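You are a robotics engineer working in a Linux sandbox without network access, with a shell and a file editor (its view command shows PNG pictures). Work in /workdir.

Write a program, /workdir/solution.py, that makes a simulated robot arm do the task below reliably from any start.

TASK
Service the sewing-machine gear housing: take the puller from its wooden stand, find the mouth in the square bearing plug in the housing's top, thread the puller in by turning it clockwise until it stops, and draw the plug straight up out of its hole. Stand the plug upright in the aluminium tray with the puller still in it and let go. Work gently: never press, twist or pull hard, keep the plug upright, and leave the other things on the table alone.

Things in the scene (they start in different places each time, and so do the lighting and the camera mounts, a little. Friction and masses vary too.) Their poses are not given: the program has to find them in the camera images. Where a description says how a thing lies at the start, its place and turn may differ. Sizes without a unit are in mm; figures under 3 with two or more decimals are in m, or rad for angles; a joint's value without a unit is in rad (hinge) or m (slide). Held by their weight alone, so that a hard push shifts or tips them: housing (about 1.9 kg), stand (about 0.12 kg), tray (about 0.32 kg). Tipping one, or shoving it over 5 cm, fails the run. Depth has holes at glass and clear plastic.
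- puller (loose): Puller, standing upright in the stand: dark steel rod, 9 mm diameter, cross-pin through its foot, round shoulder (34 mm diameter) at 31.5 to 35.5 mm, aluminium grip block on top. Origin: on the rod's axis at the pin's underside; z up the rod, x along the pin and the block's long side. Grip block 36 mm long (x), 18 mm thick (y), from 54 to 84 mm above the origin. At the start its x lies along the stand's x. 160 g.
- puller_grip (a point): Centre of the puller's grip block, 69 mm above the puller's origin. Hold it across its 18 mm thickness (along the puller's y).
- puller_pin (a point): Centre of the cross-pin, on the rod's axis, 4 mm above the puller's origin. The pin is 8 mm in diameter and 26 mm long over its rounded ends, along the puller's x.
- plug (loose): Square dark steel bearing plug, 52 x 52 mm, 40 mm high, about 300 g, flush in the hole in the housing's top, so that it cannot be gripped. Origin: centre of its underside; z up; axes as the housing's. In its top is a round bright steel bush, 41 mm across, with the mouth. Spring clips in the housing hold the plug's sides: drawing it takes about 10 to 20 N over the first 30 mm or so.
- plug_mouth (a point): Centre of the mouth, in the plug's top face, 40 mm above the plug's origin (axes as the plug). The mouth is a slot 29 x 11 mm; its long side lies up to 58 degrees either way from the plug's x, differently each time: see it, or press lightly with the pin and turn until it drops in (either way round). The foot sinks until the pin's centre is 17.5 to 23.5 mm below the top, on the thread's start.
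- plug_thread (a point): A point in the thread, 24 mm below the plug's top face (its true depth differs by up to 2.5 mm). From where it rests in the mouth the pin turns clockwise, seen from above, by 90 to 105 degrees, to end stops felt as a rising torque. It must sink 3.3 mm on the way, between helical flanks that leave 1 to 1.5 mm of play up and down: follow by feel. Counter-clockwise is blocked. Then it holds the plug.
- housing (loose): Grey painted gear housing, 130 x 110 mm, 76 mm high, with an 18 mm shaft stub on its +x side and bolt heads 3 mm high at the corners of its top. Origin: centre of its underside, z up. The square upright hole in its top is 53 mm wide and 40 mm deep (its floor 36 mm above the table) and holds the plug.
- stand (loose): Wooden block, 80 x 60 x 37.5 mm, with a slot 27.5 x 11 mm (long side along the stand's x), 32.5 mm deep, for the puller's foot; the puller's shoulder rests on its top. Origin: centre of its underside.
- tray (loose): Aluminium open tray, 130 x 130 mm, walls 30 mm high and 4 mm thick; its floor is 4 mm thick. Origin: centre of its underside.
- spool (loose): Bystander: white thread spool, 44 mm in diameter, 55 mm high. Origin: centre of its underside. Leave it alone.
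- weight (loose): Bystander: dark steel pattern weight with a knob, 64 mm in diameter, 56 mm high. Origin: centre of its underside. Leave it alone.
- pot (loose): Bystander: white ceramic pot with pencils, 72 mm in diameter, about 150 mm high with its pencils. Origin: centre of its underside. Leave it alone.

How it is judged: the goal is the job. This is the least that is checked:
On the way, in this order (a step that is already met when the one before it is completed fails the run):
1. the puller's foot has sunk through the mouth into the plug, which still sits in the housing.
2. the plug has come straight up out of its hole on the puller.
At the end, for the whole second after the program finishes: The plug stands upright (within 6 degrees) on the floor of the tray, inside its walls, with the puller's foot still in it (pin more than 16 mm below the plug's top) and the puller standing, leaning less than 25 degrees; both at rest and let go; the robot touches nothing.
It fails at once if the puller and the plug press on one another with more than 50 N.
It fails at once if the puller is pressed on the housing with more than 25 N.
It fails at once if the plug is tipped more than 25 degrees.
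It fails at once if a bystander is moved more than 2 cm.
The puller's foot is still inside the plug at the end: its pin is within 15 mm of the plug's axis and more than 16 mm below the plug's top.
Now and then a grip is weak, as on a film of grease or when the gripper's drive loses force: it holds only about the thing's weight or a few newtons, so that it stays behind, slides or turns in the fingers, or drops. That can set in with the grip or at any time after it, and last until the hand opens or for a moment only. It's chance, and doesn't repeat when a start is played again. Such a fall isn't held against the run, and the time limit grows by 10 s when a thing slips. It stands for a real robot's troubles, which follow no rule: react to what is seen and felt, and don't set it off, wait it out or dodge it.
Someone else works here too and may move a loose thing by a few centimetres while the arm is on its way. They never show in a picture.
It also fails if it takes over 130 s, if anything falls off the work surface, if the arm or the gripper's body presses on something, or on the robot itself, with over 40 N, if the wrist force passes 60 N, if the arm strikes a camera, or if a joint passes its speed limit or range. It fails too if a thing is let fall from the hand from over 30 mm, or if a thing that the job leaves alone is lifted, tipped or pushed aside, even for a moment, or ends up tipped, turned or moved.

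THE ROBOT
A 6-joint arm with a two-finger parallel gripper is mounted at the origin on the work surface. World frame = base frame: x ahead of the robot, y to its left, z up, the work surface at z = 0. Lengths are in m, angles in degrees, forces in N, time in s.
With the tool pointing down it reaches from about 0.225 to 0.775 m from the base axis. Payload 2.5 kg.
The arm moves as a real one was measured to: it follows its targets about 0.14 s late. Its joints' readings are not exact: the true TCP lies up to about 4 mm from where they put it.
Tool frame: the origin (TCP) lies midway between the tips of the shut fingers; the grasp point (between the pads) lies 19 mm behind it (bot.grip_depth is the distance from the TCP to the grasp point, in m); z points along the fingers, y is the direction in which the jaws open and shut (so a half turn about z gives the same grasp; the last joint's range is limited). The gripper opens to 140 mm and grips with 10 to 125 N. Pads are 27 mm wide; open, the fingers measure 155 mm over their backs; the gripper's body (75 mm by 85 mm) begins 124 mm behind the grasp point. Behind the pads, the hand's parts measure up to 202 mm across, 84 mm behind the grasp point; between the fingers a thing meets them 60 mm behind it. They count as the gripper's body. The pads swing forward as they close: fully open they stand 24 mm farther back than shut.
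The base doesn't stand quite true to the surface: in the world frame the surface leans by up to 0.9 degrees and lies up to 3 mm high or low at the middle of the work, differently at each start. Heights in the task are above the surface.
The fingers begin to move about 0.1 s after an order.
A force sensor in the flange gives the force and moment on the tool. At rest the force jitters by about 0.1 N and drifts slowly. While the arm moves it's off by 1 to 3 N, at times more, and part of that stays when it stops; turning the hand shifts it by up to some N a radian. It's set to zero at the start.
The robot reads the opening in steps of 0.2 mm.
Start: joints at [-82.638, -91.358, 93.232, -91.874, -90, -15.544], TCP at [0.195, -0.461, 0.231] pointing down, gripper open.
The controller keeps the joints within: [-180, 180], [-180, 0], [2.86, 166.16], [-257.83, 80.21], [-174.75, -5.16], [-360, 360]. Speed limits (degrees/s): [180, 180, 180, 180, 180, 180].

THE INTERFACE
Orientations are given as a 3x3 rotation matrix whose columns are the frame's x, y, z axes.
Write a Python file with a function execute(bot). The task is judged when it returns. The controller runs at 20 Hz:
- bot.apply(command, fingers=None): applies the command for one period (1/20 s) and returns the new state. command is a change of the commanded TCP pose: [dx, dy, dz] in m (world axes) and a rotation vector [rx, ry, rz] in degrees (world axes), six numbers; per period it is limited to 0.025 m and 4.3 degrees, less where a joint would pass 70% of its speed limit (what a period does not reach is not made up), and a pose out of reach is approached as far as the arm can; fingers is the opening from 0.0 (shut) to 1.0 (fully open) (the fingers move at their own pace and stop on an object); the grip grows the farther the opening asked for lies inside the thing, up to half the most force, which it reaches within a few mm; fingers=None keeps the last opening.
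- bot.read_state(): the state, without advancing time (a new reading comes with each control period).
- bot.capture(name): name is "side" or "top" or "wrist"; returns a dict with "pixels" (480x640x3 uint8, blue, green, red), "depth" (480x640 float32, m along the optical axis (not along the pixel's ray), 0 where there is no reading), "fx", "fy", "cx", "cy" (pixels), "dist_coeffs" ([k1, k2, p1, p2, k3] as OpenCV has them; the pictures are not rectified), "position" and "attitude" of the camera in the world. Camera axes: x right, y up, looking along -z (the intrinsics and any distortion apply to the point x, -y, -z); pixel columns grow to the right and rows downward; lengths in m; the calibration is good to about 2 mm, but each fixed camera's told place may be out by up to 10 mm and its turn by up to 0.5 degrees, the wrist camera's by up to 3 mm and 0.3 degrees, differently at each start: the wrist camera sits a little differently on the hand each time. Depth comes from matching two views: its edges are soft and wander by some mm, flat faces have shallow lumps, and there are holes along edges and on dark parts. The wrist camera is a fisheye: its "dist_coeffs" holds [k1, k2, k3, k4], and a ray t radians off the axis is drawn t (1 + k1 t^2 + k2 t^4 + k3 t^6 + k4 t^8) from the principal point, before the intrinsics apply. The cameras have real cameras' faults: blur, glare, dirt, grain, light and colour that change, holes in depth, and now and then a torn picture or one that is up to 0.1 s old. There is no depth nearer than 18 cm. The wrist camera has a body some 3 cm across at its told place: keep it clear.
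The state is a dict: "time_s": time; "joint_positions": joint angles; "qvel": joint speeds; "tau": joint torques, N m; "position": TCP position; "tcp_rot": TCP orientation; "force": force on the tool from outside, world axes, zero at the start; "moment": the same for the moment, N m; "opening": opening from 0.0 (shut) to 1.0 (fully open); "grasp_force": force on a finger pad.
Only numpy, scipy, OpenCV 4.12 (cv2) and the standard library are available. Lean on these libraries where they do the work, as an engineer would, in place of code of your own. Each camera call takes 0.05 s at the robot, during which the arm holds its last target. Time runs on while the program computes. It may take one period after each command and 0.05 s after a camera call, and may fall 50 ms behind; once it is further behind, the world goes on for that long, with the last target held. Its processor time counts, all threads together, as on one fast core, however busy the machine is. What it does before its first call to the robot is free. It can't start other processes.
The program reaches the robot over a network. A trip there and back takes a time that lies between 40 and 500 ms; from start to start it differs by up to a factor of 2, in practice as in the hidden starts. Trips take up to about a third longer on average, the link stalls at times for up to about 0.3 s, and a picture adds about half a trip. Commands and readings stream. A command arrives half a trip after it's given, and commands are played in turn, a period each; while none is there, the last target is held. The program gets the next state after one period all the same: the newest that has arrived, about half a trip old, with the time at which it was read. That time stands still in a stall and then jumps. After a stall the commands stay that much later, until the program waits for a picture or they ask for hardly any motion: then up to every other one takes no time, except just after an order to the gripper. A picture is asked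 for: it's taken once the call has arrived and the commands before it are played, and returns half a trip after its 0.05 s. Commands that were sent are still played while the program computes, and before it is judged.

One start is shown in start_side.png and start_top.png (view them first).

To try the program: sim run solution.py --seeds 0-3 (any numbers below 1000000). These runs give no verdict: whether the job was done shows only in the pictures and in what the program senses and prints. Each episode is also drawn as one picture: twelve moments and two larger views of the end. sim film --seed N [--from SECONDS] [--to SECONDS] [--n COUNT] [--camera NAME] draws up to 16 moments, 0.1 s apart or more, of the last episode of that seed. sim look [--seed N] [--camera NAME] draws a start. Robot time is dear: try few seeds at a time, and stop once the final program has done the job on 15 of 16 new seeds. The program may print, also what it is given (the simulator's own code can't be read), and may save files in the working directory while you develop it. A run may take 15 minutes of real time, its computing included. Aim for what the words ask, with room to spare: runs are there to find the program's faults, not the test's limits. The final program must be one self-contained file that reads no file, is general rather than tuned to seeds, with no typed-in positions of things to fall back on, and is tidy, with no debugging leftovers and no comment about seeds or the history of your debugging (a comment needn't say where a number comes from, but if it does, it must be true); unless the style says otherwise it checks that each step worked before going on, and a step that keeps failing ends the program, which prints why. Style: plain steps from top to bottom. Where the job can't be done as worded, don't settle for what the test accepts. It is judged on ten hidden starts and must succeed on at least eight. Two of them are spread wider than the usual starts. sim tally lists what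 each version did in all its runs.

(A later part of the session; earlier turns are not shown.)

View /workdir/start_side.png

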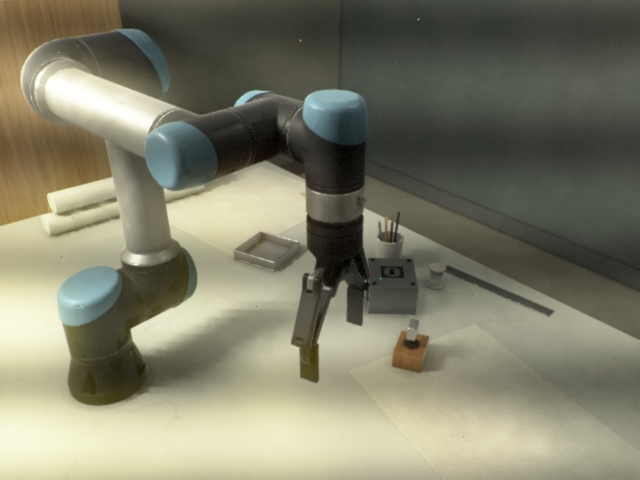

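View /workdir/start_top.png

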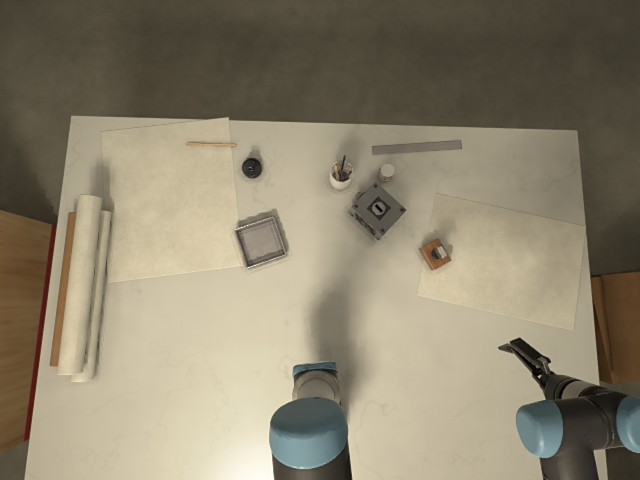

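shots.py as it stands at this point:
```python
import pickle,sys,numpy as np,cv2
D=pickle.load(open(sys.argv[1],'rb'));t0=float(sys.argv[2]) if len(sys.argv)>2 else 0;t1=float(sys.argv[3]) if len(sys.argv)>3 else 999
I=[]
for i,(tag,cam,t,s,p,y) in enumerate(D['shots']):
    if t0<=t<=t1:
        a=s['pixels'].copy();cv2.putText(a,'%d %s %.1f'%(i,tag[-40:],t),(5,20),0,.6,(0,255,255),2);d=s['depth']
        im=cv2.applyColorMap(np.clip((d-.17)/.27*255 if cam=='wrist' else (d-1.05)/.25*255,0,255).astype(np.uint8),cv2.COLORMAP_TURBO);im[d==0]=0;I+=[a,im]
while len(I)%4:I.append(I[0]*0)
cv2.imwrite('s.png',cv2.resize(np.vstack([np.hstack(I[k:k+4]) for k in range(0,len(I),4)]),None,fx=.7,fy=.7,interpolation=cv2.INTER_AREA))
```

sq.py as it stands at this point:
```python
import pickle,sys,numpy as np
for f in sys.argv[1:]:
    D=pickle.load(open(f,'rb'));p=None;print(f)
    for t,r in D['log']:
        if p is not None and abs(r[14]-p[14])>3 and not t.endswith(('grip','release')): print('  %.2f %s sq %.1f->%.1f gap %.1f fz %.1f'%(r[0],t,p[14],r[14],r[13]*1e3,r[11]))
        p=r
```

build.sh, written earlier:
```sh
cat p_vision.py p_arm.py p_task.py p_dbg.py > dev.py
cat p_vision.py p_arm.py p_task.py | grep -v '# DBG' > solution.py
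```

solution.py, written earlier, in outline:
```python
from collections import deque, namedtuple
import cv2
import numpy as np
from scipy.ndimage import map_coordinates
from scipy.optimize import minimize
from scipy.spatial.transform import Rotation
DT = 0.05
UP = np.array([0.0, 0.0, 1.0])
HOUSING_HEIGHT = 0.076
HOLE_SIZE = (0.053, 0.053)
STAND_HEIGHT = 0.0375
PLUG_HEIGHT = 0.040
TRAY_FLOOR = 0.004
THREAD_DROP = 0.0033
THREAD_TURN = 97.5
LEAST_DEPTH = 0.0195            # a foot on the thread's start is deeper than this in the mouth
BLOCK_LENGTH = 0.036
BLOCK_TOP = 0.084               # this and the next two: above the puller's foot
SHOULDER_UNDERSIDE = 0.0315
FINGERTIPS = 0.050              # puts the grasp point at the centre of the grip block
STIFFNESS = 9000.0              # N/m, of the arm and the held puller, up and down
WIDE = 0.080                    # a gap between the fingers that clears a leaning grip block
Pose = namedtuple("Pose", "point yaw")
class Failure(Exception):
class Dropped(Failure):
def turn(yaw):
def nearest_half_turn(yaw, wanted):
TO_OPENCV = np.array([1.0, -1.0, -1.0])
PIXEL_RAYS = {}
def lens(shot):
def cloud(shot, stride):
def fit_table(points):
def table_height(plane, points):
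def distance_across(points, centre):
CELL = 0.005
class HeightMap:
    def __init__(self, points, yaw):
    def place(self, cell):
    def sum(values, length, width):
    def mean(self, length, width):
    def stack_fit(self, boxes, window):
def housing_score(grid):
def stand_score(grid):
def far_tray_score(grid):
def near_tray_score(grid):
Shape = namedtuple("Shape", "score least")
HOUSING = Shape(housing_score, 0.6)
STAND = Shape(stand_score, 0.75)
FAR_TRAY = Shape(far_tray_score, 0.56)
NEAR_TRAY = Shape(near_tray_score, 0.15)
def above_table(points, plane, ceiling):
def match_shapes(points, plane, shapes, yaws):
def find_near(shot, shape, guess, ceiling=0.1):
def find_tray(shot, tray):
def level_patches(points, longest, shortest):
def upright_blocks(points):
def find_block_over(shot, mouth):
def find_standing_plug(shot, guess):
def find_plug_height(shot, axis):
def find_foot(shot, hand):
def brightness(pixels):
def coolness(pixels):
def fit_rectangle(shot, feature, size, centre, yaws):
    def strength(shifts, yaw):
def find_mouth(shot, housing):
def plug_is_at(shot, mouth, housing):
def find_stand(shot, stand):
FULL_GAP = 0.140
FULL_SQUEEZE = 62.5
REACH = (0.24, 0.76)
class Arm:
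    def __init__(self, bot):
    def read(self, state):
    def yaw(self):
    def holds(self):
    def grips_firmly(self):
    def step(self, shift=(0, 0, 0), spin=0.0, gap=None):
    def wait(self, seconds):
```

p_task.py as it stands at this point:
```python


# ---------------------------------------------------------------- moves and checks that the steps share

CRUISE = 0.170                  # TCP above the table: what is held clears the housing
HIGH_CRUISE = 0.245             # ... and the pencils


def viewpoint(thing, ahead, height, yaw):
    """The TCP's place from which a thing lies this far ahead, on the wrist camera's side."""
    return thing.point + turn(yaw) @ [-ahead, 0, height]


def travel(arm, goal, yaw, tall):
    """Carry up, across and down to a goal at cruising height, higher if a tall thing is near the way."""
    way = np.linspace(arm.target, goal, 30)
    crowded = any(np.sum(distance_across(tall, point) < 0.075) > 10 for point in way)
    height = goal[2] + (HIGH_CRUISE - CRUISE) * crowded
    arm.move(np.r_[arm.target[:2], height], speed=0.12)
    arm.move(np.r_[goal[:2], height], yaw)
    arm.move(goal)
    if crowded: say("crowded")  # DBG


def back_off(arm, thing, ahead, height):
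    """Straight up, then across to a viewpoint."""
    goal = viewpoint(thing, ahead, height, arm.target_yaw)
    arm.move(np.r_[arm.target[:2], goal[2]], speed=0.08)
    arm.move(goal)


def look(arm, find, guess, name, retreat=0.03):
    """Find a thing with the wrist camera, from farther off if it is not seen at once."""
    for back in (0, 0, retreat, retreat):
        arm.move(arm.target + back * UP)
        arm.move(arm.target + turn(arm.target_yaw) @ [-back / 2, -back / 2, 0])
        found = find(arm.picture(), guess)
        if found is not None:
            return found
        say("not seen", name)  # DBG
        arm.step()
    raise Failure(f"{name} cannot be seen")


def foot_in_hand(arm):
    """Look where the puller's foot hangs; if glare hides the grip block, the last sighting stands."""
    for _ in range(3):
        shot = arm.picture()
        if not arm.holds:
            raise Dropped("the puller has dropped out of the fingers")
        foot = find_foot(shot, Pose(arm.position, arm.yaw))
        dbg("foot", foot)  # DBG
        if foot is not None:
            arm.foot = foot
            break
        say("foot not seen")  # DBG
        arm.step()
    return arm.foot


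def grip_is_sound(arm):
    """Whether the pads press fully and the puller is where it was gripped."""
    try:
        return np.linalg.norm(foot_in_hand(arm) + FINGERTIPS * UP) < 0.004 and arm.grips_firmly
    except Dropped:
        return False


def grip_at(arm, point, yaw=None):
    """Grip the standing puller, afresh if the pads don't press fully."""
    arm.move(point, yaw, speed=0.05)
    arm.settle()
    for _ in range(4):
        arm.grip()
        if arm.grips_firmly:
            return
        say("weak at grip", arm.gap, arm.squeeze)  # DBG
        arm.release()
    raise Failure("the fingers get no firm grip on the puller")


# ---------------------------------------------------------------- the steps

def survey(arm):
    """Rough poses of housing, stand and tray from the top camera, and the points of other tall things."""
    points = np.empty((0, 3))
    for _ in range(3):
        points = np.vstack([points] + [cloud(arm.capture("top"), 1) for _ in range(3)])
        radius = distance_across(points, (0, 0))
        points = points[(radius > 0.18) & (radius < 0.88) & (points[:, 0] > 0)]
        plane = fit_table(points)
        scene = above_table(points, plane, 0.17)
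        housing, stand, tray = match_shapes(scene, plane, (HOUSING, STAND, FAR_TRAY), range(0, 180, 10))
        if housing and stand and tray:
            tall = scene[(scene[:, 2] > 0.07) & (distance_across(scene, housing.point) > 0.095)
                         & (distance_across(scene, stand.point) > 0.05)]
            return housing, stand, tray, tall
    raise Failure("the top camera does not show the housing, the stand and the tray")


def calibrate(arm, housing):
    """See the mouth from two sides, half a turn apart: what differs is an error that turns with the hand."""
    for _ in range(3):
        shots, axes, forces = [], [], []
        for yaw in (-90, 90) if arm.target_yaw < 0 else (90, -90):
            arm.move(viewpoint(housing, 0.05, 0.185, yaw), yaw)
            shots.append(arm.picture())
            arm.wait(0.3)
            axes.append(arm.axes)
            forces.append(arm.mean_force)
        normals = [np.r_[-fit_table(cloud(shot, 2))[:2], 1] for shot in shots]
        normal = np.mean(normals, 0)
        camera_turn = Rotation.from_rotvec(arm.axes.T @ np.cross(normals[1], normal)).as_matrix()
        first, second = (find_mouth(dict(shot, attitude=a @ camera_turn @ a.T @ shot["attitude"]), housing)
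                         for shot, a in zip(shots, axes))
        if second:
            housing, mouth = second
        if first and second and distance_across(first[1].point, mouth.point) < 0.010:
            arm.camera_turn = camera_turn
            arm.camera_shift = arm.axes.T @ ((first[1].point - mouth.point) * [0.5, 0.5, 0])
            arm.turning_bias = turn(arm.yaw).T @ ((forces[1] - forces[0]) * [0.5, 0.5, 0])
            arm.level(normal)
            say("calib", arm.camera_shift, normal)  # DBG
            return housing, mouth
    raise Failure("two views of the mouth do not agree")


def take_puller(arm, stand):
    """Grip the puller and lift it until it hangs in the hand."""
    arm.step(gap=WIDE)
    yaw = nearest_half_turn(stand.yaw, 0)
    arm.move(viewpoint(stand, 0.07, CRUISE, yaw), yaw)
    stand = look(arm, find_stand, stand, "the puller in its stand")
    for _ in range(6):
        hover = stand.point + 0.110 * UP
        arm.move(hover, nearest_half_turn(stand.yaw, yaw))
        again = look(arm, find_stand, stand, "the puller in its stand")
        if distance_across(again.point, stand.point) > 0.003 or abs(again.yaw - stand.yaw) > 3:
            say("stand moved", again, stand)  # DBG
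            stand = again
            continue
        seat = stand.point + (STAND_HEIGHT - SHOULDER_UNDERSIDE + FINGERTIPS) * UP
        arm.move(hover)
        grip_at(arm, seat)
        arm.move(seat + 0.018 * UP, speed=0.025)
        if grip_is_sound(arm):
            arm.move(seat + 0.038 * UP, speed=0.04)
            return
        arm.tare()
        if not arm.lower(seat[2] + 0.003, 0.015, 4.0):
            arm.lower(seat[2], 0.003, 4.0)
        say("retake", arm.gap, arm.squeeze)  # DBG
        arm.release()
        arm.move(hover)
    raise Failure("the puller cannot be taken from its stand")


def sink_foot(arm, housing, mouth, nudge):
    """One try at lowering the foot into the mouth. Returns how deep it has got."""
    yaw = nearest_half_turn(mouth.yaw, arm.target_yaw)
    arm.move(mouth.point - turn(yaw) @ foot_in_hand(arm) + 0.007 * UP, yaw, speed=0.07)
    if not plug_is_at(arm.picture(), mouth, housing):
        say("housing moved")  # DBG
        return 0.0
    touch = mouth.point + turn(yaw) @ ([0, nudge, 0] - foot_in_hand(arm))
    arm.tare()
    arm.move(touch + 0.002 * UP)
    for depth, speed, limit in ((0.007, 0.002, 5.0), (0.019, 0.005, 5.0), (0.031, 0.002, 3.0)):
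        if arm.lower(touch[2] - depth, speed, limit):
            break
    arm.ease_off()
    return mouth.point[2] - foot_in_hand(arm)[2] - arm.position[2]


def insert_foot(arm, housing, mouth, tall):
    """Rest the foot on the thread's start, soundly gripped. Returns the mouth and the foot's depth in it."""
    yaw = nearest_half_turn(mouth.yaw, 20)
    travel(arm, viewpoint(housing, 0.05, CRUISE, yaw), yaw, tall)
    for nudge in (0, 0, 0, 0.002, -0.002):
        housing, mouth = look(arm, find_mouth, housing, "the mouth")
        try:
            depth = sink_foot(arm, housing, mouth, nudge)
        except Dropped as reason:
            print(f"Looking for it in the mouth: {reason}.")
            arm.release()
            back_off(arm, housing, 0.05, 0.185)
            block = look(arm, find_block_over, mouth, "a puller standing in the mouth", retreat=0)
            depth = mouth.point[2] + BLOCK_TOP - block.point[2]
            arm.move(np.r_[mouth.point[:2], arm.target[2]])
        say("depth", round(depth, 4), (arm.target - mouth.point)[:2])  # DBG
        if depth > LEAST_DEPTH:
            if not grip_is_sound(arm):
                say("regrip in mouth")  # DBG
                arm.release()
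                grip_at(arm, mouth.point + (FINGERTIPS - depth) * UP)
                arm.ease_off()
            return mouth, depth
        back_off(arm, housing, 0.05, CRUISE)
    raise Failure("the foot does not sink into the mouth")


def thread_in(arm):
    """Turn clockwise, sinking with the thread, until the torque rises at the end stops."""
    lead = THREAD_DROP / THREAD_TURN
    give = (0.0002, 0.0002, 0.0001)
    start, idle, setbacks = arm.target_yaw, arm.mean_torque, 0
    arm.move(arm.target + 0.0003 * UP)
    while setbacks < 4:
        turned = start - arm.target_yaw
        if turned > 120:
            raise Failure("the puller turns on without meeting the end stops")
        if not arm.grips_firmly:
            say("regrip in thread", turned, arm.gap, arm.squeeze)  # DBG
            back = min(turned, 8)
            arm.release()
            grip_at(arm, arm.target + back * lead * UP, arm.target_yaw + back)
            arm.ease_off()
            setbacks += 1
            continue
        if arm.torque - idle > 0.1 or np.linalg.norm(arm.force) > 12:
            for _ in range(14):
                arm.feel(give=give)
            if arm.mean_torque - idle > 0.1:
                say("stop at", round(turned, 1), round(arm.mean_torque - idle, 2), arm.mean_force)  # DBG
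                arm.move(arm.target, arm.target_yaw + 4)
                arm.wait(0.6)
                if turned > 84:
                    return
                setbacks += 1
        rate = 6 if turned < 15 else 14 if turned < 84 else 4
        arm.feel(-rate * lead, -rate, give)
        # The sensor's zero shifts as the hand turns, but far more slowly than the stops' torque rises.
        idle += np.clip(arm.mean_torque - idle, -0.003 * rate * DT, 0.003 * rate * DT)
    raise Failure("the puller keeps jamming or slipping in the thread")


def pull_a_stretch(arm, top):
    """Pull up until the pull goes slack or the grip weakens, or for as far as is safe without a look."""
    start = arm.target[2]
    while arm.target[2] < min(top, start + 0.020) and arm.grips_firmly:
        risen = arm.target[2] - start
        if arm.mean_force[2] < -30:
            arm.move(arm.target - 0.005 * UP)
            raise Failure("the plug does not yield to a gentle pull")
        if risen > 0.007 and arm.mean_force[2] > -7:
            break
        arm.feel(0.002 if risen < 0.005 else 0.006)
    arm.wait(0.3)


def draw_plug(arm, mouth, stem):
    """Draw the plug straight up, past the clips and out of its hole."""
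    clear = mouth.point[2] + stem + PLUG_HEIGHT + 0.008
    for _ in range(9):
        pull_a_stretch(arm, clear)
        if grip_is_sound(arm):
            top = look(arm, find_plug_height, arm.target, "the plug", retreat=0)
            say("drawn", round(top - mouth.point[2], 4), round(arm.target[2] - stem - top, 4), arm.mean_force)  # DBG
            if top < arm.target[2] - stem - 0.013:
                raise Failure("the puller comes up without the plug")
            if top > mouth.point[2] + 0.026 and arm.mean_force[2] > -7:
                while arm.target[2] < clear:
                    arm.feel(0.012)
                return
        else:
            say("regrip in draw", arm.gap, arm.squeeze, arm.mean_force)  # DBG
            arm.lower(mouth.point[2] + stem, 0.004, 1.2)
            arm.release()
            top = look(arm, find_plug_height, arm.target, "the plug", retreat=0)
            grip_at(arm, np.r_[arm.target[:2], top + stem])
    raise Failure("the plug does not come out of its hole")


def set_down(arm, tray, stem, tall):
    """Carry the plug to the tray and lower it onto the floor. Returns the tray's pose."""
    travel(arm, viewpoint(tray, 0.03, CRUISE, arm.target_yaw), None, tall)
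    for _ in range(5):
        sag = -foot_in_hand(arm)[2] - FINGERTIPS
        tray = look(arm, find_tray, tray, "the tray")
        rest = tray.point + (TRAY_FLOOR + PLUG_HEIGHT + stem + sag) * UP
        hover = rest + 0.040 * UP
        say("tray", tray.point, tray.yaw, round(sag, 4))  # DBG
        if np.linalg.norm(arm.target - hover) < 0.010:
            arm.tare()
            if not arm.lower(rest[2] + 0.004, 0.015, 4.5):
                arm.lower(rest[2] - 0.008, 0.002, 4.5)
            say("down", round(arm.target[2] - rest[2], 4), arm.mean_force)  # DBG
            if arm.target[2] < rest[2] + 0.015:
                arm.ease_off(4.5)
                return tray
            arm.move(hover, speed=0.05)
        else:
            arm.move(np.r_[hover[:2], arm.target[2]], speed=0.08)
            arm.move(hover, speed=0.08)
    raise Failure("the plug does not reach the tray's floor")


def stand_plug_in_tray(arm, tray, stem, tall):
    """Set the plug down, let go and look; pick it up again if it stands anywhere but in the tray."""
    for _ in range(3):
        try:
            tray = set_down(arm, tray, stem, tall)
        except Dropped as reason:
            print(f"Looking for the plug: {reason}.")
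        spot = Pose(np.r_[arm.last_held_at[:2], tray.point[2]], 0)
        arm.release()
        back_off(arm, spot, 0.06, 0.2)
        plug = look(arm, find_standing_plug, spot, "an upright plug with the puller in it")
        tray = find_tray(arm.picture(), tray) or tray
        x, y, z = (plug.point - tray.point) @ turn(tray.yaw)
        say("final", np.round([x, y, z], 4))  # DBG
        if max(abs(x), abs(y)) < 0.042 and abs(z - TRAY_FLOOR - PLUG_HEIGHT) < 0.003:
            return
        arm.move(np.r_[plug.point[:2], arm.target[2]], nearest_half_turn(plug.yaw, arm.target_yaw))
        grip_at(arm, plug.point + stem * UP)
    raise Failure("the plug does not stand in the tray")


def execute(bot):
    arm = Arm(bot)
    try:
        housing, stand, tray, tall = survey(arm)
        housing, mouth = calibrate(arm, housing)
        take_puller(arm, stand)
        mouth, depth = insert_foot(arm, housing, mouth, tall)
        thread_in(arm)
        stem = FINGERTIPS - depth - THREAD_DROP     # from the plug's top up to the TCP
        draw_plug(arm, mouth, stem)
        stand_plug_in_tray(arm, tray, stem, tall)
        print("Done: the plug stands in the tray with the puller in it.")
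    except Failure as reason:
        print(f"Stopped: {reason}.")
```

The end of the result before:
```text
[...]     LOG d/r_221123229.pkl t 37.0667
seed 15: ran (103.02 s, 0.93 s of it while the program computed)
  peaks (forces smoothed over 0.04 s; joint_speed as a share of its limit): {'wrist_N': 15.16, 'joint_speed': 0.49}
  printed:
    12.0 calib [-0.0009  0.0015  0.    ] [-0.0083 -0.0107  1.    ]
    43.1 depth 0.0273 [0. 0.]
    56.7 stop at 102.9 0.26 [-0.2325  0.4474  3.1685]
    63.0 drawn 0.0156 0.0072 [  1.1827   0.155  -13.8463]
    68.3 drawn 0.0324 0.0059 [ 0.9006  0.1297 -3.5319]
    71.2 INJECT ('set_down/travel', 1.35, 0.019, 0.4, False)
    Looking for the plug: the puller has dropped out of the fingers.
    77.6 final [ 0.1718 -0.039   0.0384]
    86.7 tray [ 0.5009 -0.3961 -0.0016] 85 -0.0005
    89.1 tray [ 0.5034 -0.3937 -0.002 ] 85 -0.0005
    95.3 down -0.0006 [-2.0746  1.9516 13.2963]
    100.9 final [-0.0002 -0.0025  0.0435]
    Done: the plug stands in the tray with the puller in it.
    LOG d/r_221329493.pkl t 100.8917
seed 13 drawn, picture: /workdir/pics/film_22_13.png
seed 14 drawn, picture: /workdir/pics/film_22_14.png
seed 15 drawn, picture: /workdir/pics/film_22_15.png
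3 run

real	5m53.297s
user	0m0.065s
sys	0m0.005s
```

```bash
cd /workdir; python3 shots.py d/r_221123229.pkl 24 35.5; python3 sq.py d/r_221*; python3 plot.py d/r_221329493.pkl 40 100; python3 -c "
import pickle
for f in ('221329493','221123229'):print(*[t for t in pickle.load(open('d/r_%s.pkl'%f,'rb'))['txt'] if 'foot' in t],sep='\n')"
```

View /workdir/s.png

View /workdir/p.png

```text
d/r_221123229.pkl
  28.15 insert_foot/sink_foot/tare/wait sq 60.8->0.0 gap 19.1 fz 0.0
d/r_221329075.pkl
d/r_221329493.pkl
  71.72 stand_plug_in_tray/set_down/travel/move sq 62.1->0.0 gap 18.5 fz 1.2
22.7 foot [ 0.      0.     -0.0517]
26.4 foot [ 0.      0.     -0.0517]
28.8 foot [ 0.      0.     -0.0517]
43.1 foot [ 0.      0.     -0.0517]
43.1 foot [ 0.      0.     -0.0517]
63.0 foot [ 0.      0.     -0.0518]
68.3 foot [ 0.      0.     -0.0517]
86.7 foot [ 0.      0.     -0.0495]
89.1 foot [ 0.      0.     -0.0495]
21.1 foot [ 0.     0.    -0.051]
25.3 foot [ 0.      0.     -0.0509]
27.2 INJECT ('sink_foot/picture', 0.2, 0.019, 0.4, False)
27.6 foot [ 0.0052  0.     -0.0811]
```

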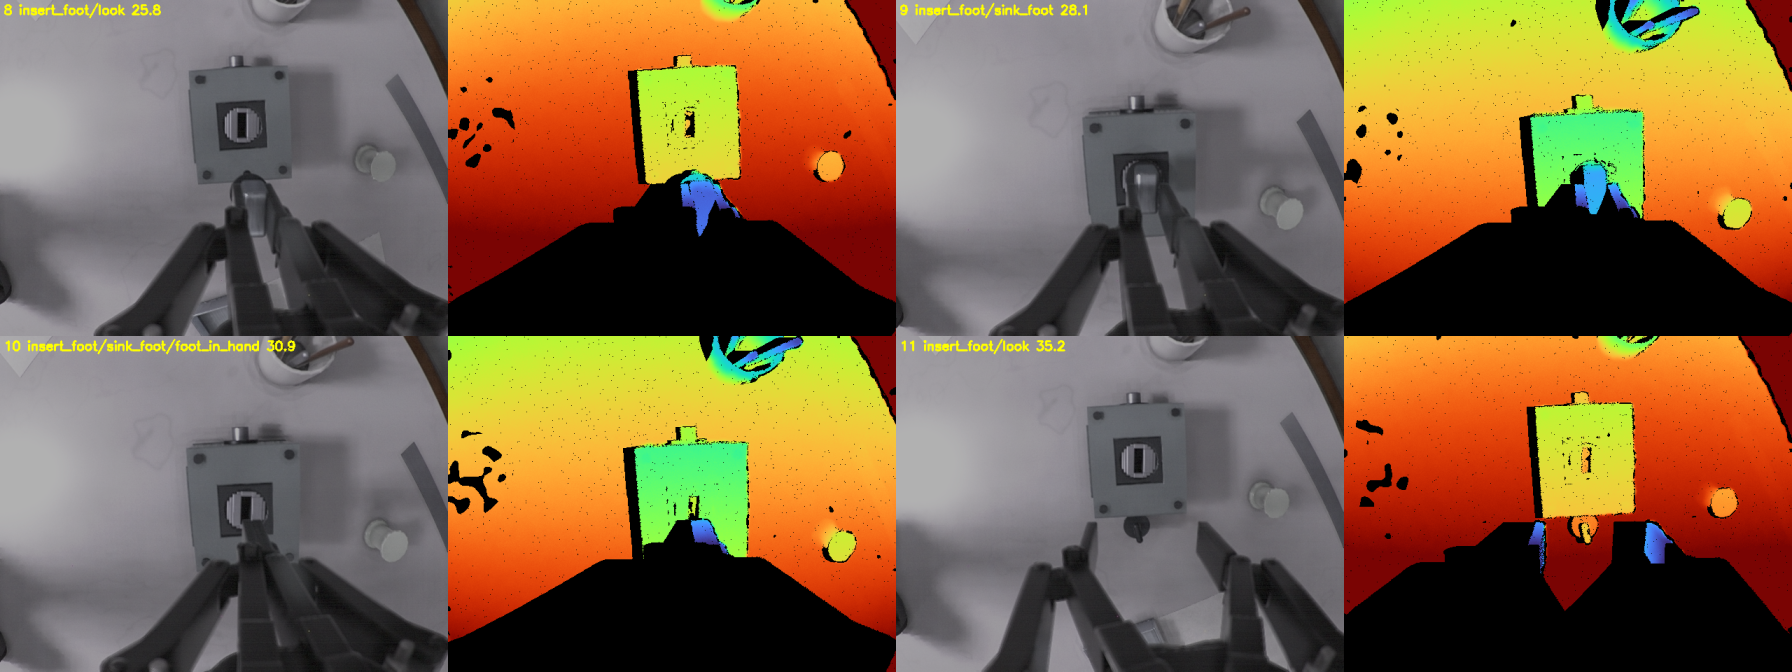

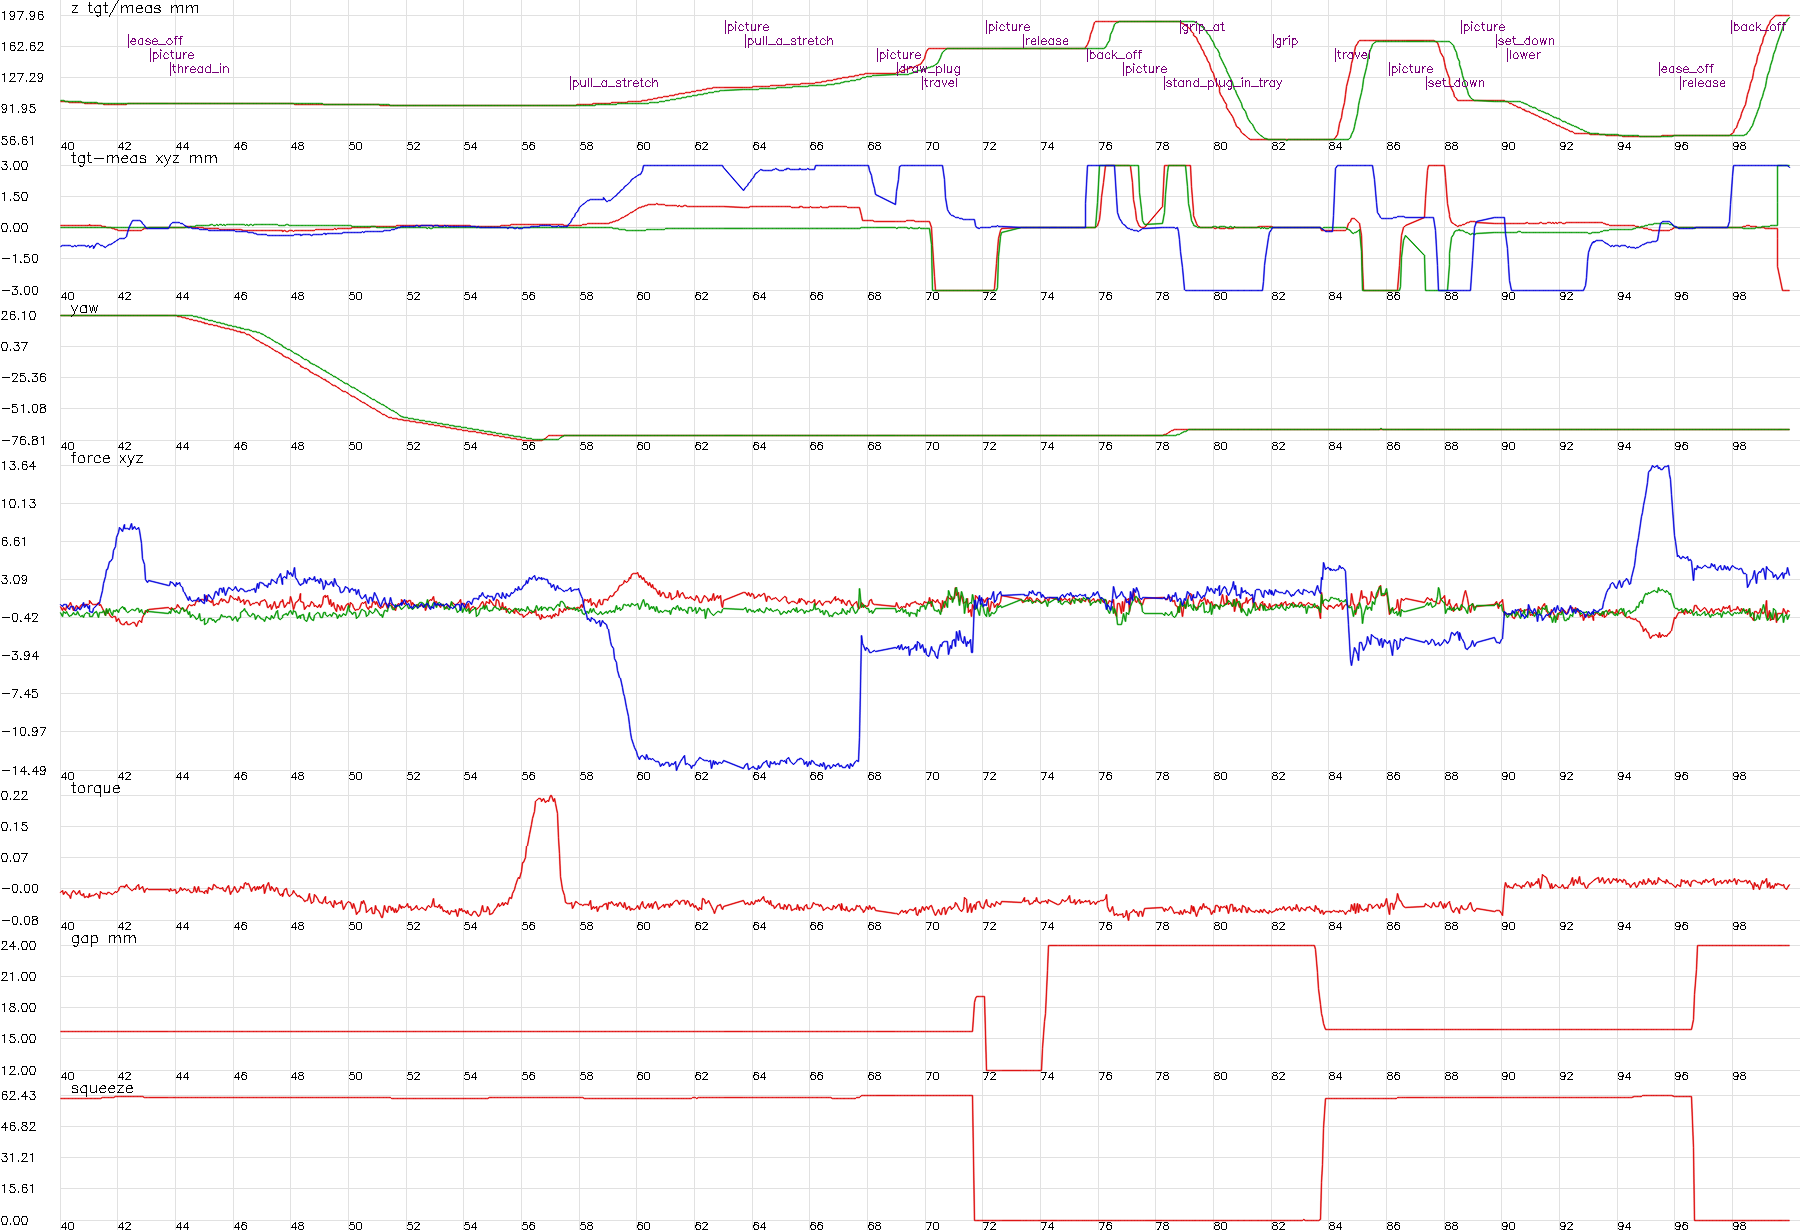

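```bash
cd /workdir; python3 - <<'E'
def rep(s,a,b):
    assert a in s,a
    return s.replace(a,b)
s=open('p_task.py').read()
s=rep(s,'''    arm.tare()
    arm.move(touch + 0.002 * UP)
    for depth, speed, limit in ((0.007, 0.002, 5.0), (0.019, 0.005, 5.0), (0.031, 0.002, 3.0)):
        if arm.lower(touch[2] - depth, speed, limit):
            break
    arm.ease_off()
''','''    arm.tare()
    sunk = touch[2] - arm.target[2]         # above zero if it has slid from the fingers into the mouth
    if sunk < 0.003:
        arm.move(touch + 0.002 * UP)
    if sunk < LEAST_DEPTH:
        for depth, speed, limit in ((0.007, 0.002, 5.0), (0.019, 0.005, 5.0), (0.031, 0.002, 3.0)):
            if arm.lower(touch[2] - depth, speed, limit):
                break
        arm.ease_off()
''')
s=s.replace('"the puller in its stand"','"the stand"')
s=rep(s,"        seat = stand.point + (STAND","        seat = (stand.point + again.point) / 2 + (STAND")
open('p_task.py','w').write(s)
E
sh build.sh
rm -f d/lock*; (cat dev.py p_inject.py; cat <<'E'
_CASES=[[('sink_foot/picture',0.2,.0190,0.4,False),('pull_a',8.3,.0186,99,True)],
 [('take_puller/move',3.6,.0185,99,True),('sink_foot/tare',0.1,.0190,0.4,False)],[],[]]
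E
) > inj.py; time sim run inj.py --seeds 16-19
```

```text
seed 16: ran (81.69 s, 1.03 s of it while the program computed)
  peaks (forces smoothed over 0.04 s; joint_speed as a share of its limit): {'wrist_N': 15.35, 'joint_speed': 0.53}; upsets: ['tray was moved 20 mm at 2.3 s']
  printed:
    9.7 calib [ 0.0016 -0.0002  0.    ] [-0.0028  0.0105  1.    ]
    38.4 depth 0.0239 [-0.  0.]
    52.0 stop at 102.5 0.21 [-0.231   1.7233  2.4717]
    58.3 drawn 0.0165 0.0051 [  1.4337  -0.4484 -13.2894]
    63.1 drawn 0.0321 0.004 [ 0.5126  0.7432 -3.9261]
    66.5 tray [ 0.4344 -0.2589  0.0042] 10 0.0005
    68.7 tray [ 0.4372 -0.2608  0.004 ] 5 0.0006
    74.8 down 0.0003 [-2.1019  0.8458 11.0106]
    79.9 final [ 0.0002 -0.0006  0.0433]
    Done: the plug stands in the tray with the puller in it.
    LOG d/r_221659351.pkl t 79.8917
seed 17: ran (74.44 s, 1.02 s of it while the program computed)
  peaks (forces smoothed over 0.04 s; joint_speed as a share of its limit): {'wrist_N': 17.7, 'joint_speed': 0.52}
  printed:
    10.1 calib [-0.0014 -0.0003 -0.    ] [-0.0084 -0.0075  1.    ]
    26.5 INJECT ('sink_foot/picture', 0.2, 0.019, 0.4, False)
    29.2 depth 0.0246 [ 0. -0.]
    29.2 regrip in mouth
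    34.3 weak at grip 0.017765000000000003 6.075734496116638
    51.7 stop at 102.2 0.2 [0.1771 2.429  1.7259]
    57.9 drawn 0.0159 0.005 [  1.3209   0.2203 -18.0407]
    61.3 INJECT ('pull_a', 8.3, 0.0186, 99, True)
    62.2 regrip in draw 0.016 61.0 [-0.0966  1.5931 -0.7958]
    71.1 not seen the plug
    71.6 not seen the plug
    72.0 not seen the plug
    72.5 not seen the plug
    Stopped: the plug cannot be seen.
    LOG d/r_221638522.pkl t 72.9333
seed 18: ran (85.1 s, 0.94 s of it while the program computed)
  peaks (forces smoothed over 0.04 s; joint_speed as a share of its limit): {'wrist_N': 16.47, 'joint_speed': 0.47}; upsets: ['tray was moved 35 mm at 68.3 s']
  printed:
    11.4 calib [ 0.0022 -0.0017 -0.    ] [-0.018  -0.0022  1.    ]
    40.2 depth 0.0241 [-0.  0.]
    53.7 stop at 102.1 0.21 [-0.4348  0.7633  1.9992]
    60.0 drawn 0.0171 0.0034 [  1.4825   0.7455 -14.8987]
    65.2 drawn 0.0334 0.0023 [-0.0745  1.6473 -3.892 ]
    69.1 tray [ 0.4475  0.2535 -0.0055] 100 -0.0005
    71.6 tray [ 0.4454  0.2509 -0.0053] 100 -0.0005
    77.7 down -0.0005 [-3.1392 -1.2916 14.5039]
    83.1 final [-0.0007 -0.0009  0.0437]
    Done: the plug stands in the tray with the puller in it.
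    LOG d/r_221648995.pkl t 83.0583
seed 19: ran (91.6 s, 1.18 s of it while the program computed)
  peaks (forces smoothed over 0.04 s; joint_speed as a share of its limit): {'wrist_N': 18.96, 'joint_speed': 0.47}
  printed:
    10.1 calib [0.0014 0.0004 0.    ] [-0.0137 -0.0053  1.    ]
    19.4 INJECT ('take_puller/move', 3.6, 0.0185, 99, True)
    22.6 retake 0.016 61.0
    36.3 INJECT ('sink_foot/tare', 0.1, 0.019, 0.4, False)
    Looking for it in the mouth: the puller has dropped out of the fingers.
    43.6 depth 0.0267 [ 0. -0.]
    44.1 regrip in mouth
    62.6 stop at 101.8 0.22 [ 0.7664 -0.0982  1.786 ]
    68.8 drawn 0.0164 0.0051 [  1.5623  -0.1722 -16.0844]
    74.0 drawn 0.0324 0.0038 [ 0.6149  1.1259 -4.8217]
    77.9 tray [ 0.5844  0.2969 -0.0043] -5 -0.0003
    80.2 tray [ 0.5821  0.2998 -0.0044] -5 -0.0004
    84.6 down 0.0025 [-0.7913 -2.7577  6.0708]
    89.7 final [ 0.0037 -0.0024  0.0436]
    Done: the plug stands in the tray with the puller in it.
    LOG d/r_221687335.pkl t 89.6833
seed 16 drawn, picture: /workdir/pics/film_26_16.png
seed 17 drawn, picture: /workdir/pics/film_26_17.png
seed 18 drawn, picture: /workdir/pics/film_26_18.png
seed 19 drawn, picture: /workdir/pics/film_26_19.png
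4 run

real	5m26.380s
user	0m0.068s
sys	0m0.017s
```

```bash
cd /workdir; python3 shots.py d/r_221638522.pkl 57 72.2; python3 plot.py d/r_221638522.pkl 52 73; python3 plot.py d/r_221687335.pkl 76 90 p2.png
```

View /workdir/s.png

View /workdir/p.png

View /workdir/p2.png

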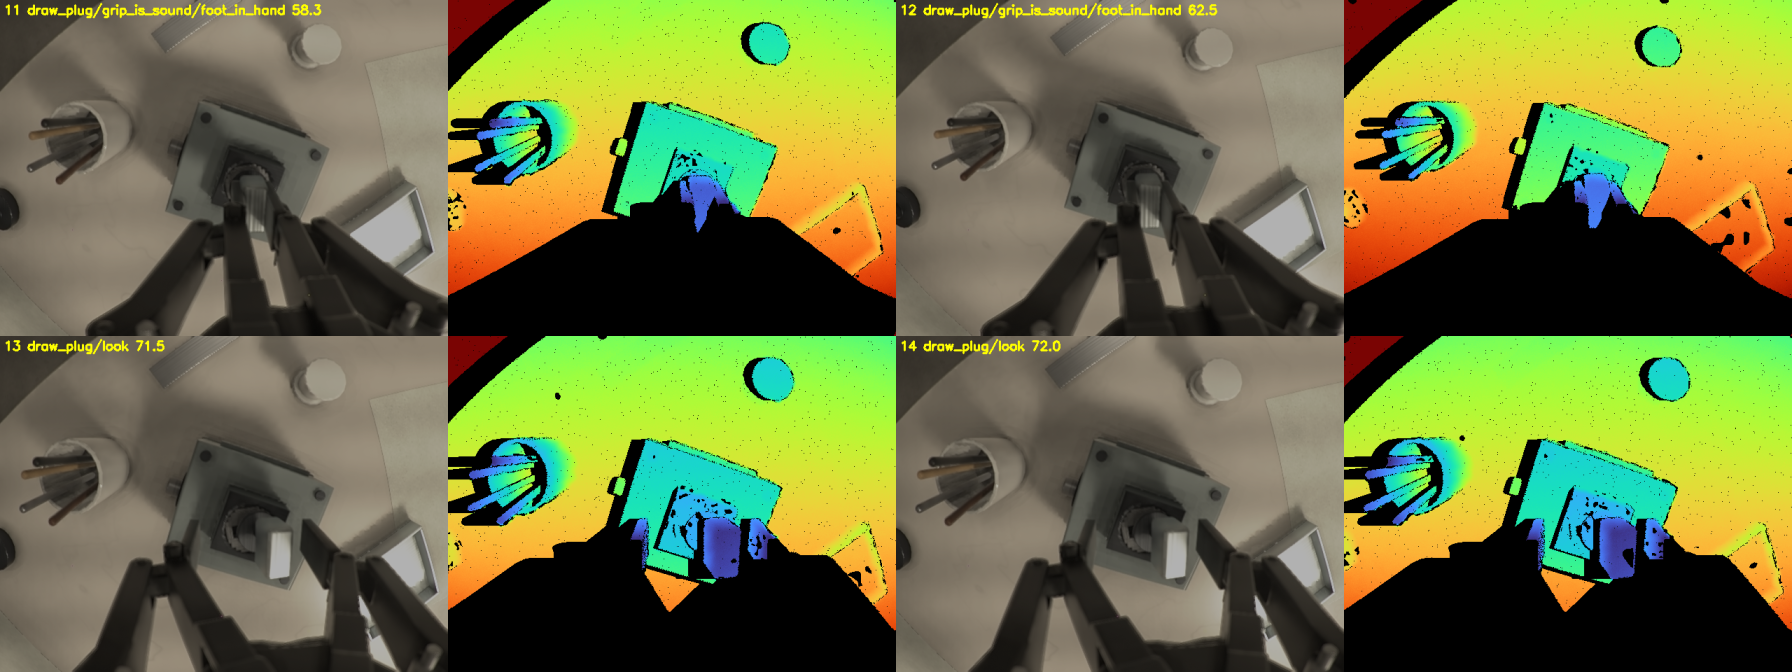

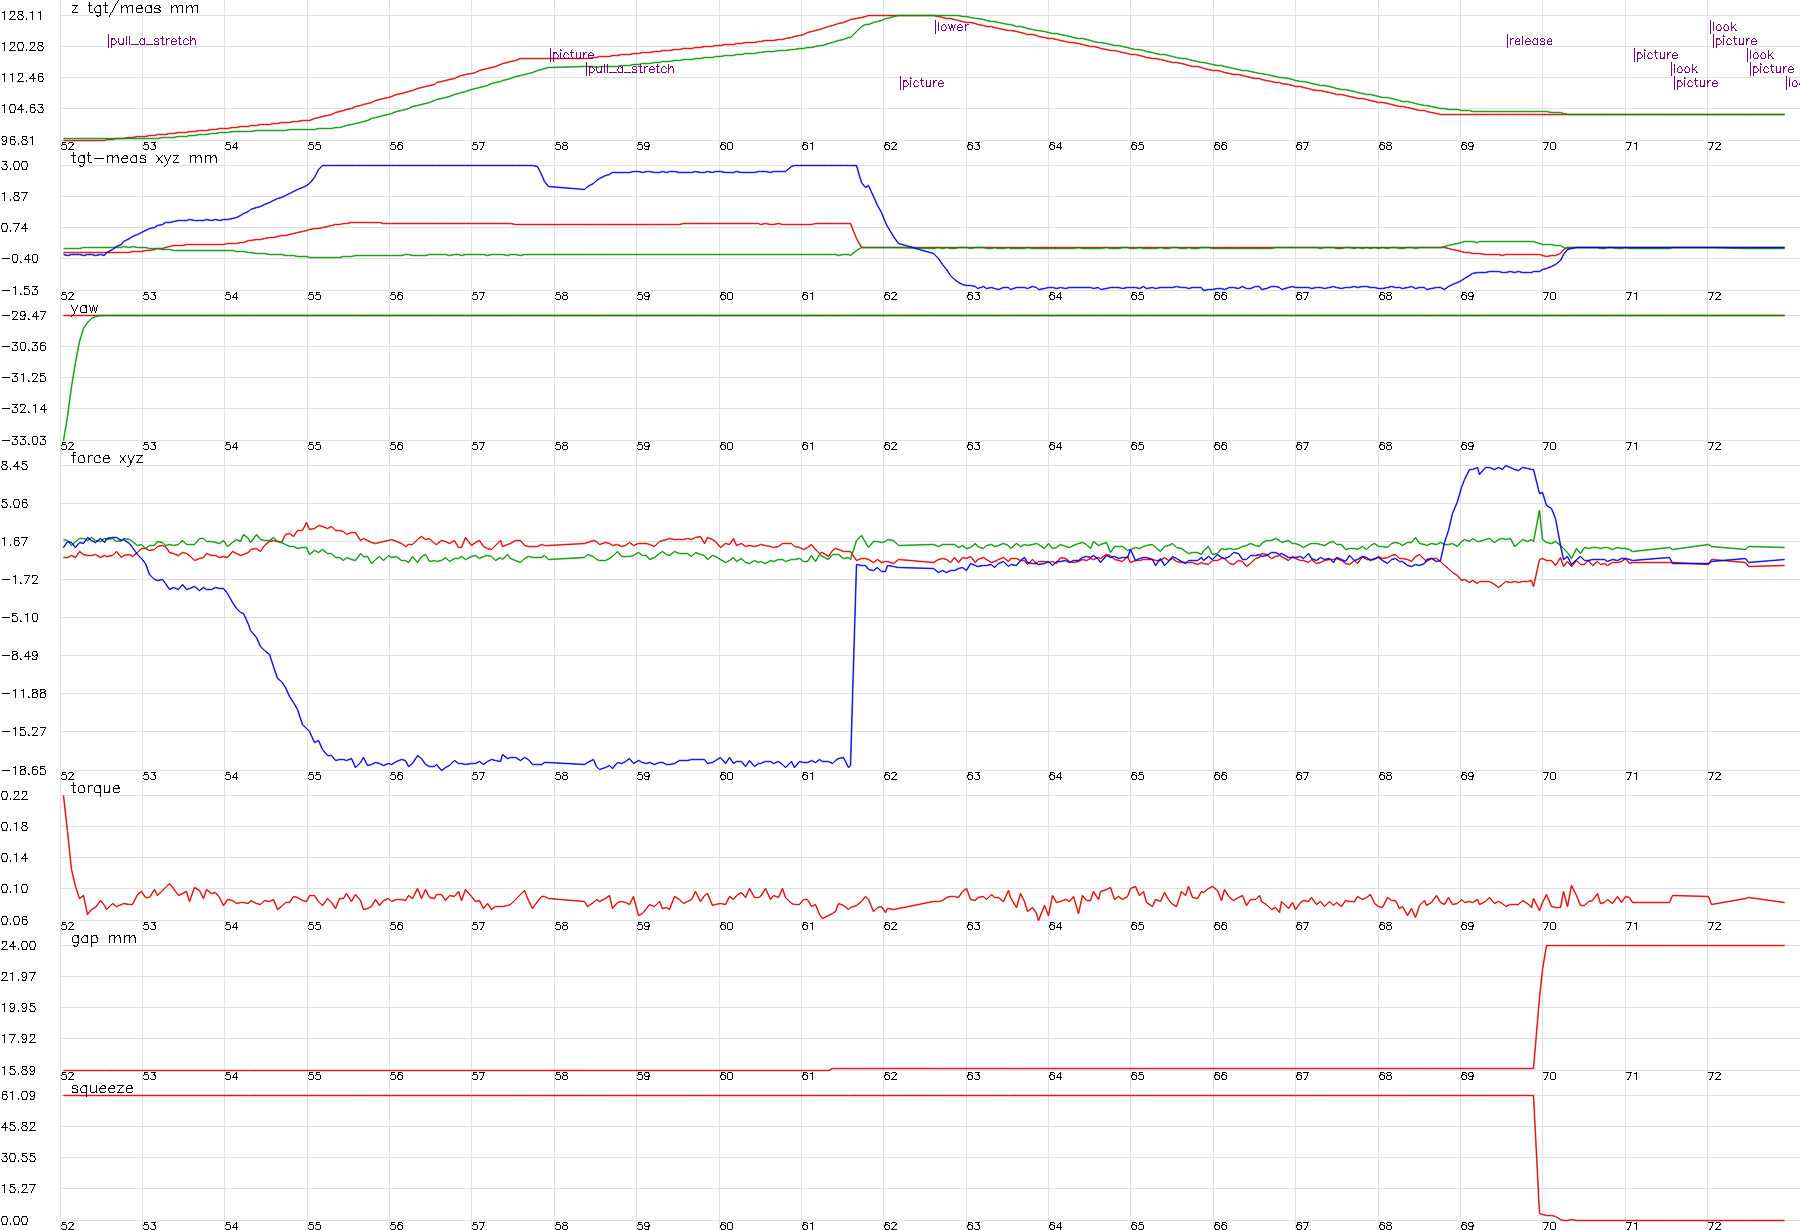

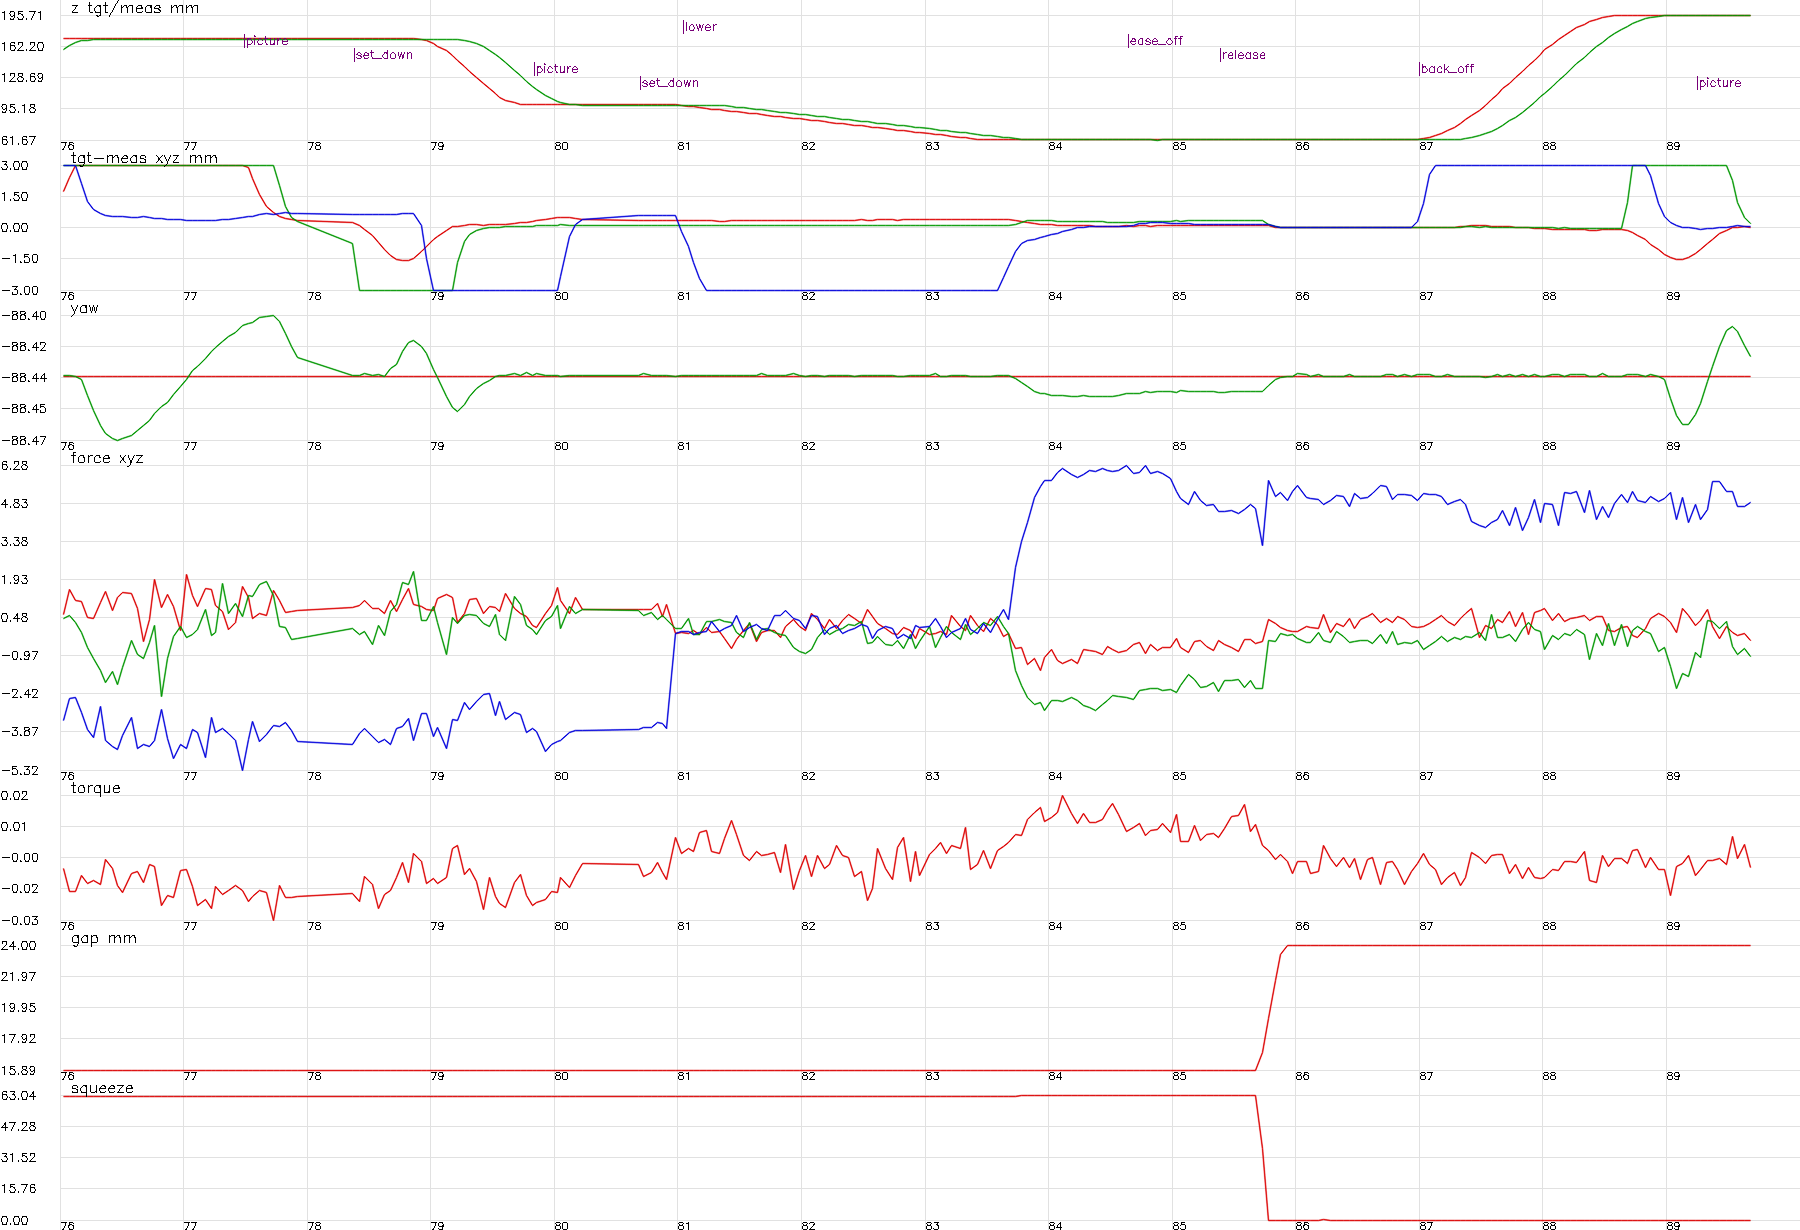

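```bash
cd /workdir; cat > tilt.py <<'E'
from solution import *
import pickle,glob,sys
for f in sys.argv[1:]:
    D=pickle.load(open(f,'rb'));o=[]
    for k,(tag,cam,t,s,p,y) in enumerate(D['shots']):
        if 'set_down' in tag or 'draw_plug/grip' in tag:
            P=(cloud(s,1)-p)@turn(y);r=distance_across(P,(0,0));Q=P[(r>.0195)&(r<.025)&(P[:,2]<-.010)&(P[:,2]>-.036)]
            if len(Q)<50: continue
            A=np.c_[Q[:,:2],np.ones(len(Q))];m=np.ones(len(Q),bool)
            for b in (.004,.002,.001,.001): c=np.linalg.lstsq(A[m],Q[m,2],rcond=None)[0];m=abs(A@c-Q[:,2])<b
            o.append(np.degrees(c[:2]).round(1))
        if tag=='stand_plug_in_tray/look':
            P=cloud(s,1);P=above_table(P[distance_across(P,p)<.15],fit_table(P),.18);b=upright_blocks(P[P[:,2]>.083]);pl=find_standing_plug(s,Pose(p,0))
            if b and pl:o.append('lean %.0f top %.3f'%(np.degrees(np.arcsin(distance_across(b[0].point,pl.point)/.08)),b[0].point[2]))
    print(f,*o)
E
python3 tilt.py d/r_22*
```

```text
d/r_220360757.pkl [-1.7 -0.7] [-1.6 -0.8] [-1.4 -0.3] [-2.1 -0.4] [-1.3 -0.3] [-1.1 -0. ] lean 1 top 0.098
d/r_220361728.pkl [-1.7 -0.8] [-2.3 -0.7] [-2.2 -0.5] [-1.4 -0.1] [-2.4 -0.5] [-2.2 -0.3] lean 7 top 0.097
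d/r_220380101.pkl [-1.3 -0.6] [-2.9 -1.2] [-1.7 -0.5] [-1.5 -0.7] [-2.1 -0.5] [-2.6 -0.4] lean 13 top 0.098
d/r_220404787.pkl [-0.9  0.1] [-0.8 -0.8] [-1.4 -0.2] [-1.4 -0.3] [-0.8 -0.3] [ 0.1 -0. ] lean 9 top 0.098
d/r_220784336.pkl [-3.5 -2.1] [-3.6 -2.2] [-2.9 -0.4] [-2.8 -0.2] lean 5 top 0.097
d/r_220840272.pkl [-3.6  1.2] [-1.   1.3] [-0.3 -0.9] [-0.7  0.4] [-0.5  0.1] lean 2 top 0.101
d/r_220851024.pkl [-1.6 -0.5] [0.2 0.1] [-0.9 -0.2] [-1.7 -0.6] [-1.2 -0.5] [ 15.1 -33.2] lean 5 top 0.097
d/r_221123229.pkl
d/r_221329075.pkl [-1.2 -0.5] [-1.9 -0.3] [-1.9 -0.9] [-1.1 -0.5] [-1.2 -0.6] lean 4 top 0.097
d/r_221329493.pkl [-0.8  0.1] [-0.6 -1.3] lean 7 top 0.093 [ 0.6 -5.8] [-1.1 -5.9] lean 2 top 0.098
d/r_221638522.pkl [-2.1 -1.1] [-0.9 -1.4]
d/r_221648995.pkl [-1.1 -0.3] [-1.5 -0.3] [-2.2 -0.3] [-2.1 -0.4] lean 11 top 0.099
d/r_221659351.pkl [-1.4  0.2] [-0.8 -0.2] [-1.4  0.2] [-0.9 -0.1] lean 14 top 0.099
d/r_221687335.pkl [ 0.3 -1.6] [ 0.4 -2.8] [ 0.7 -1.2] [ 1.3 -1.3] lean 10 top 0.098
```

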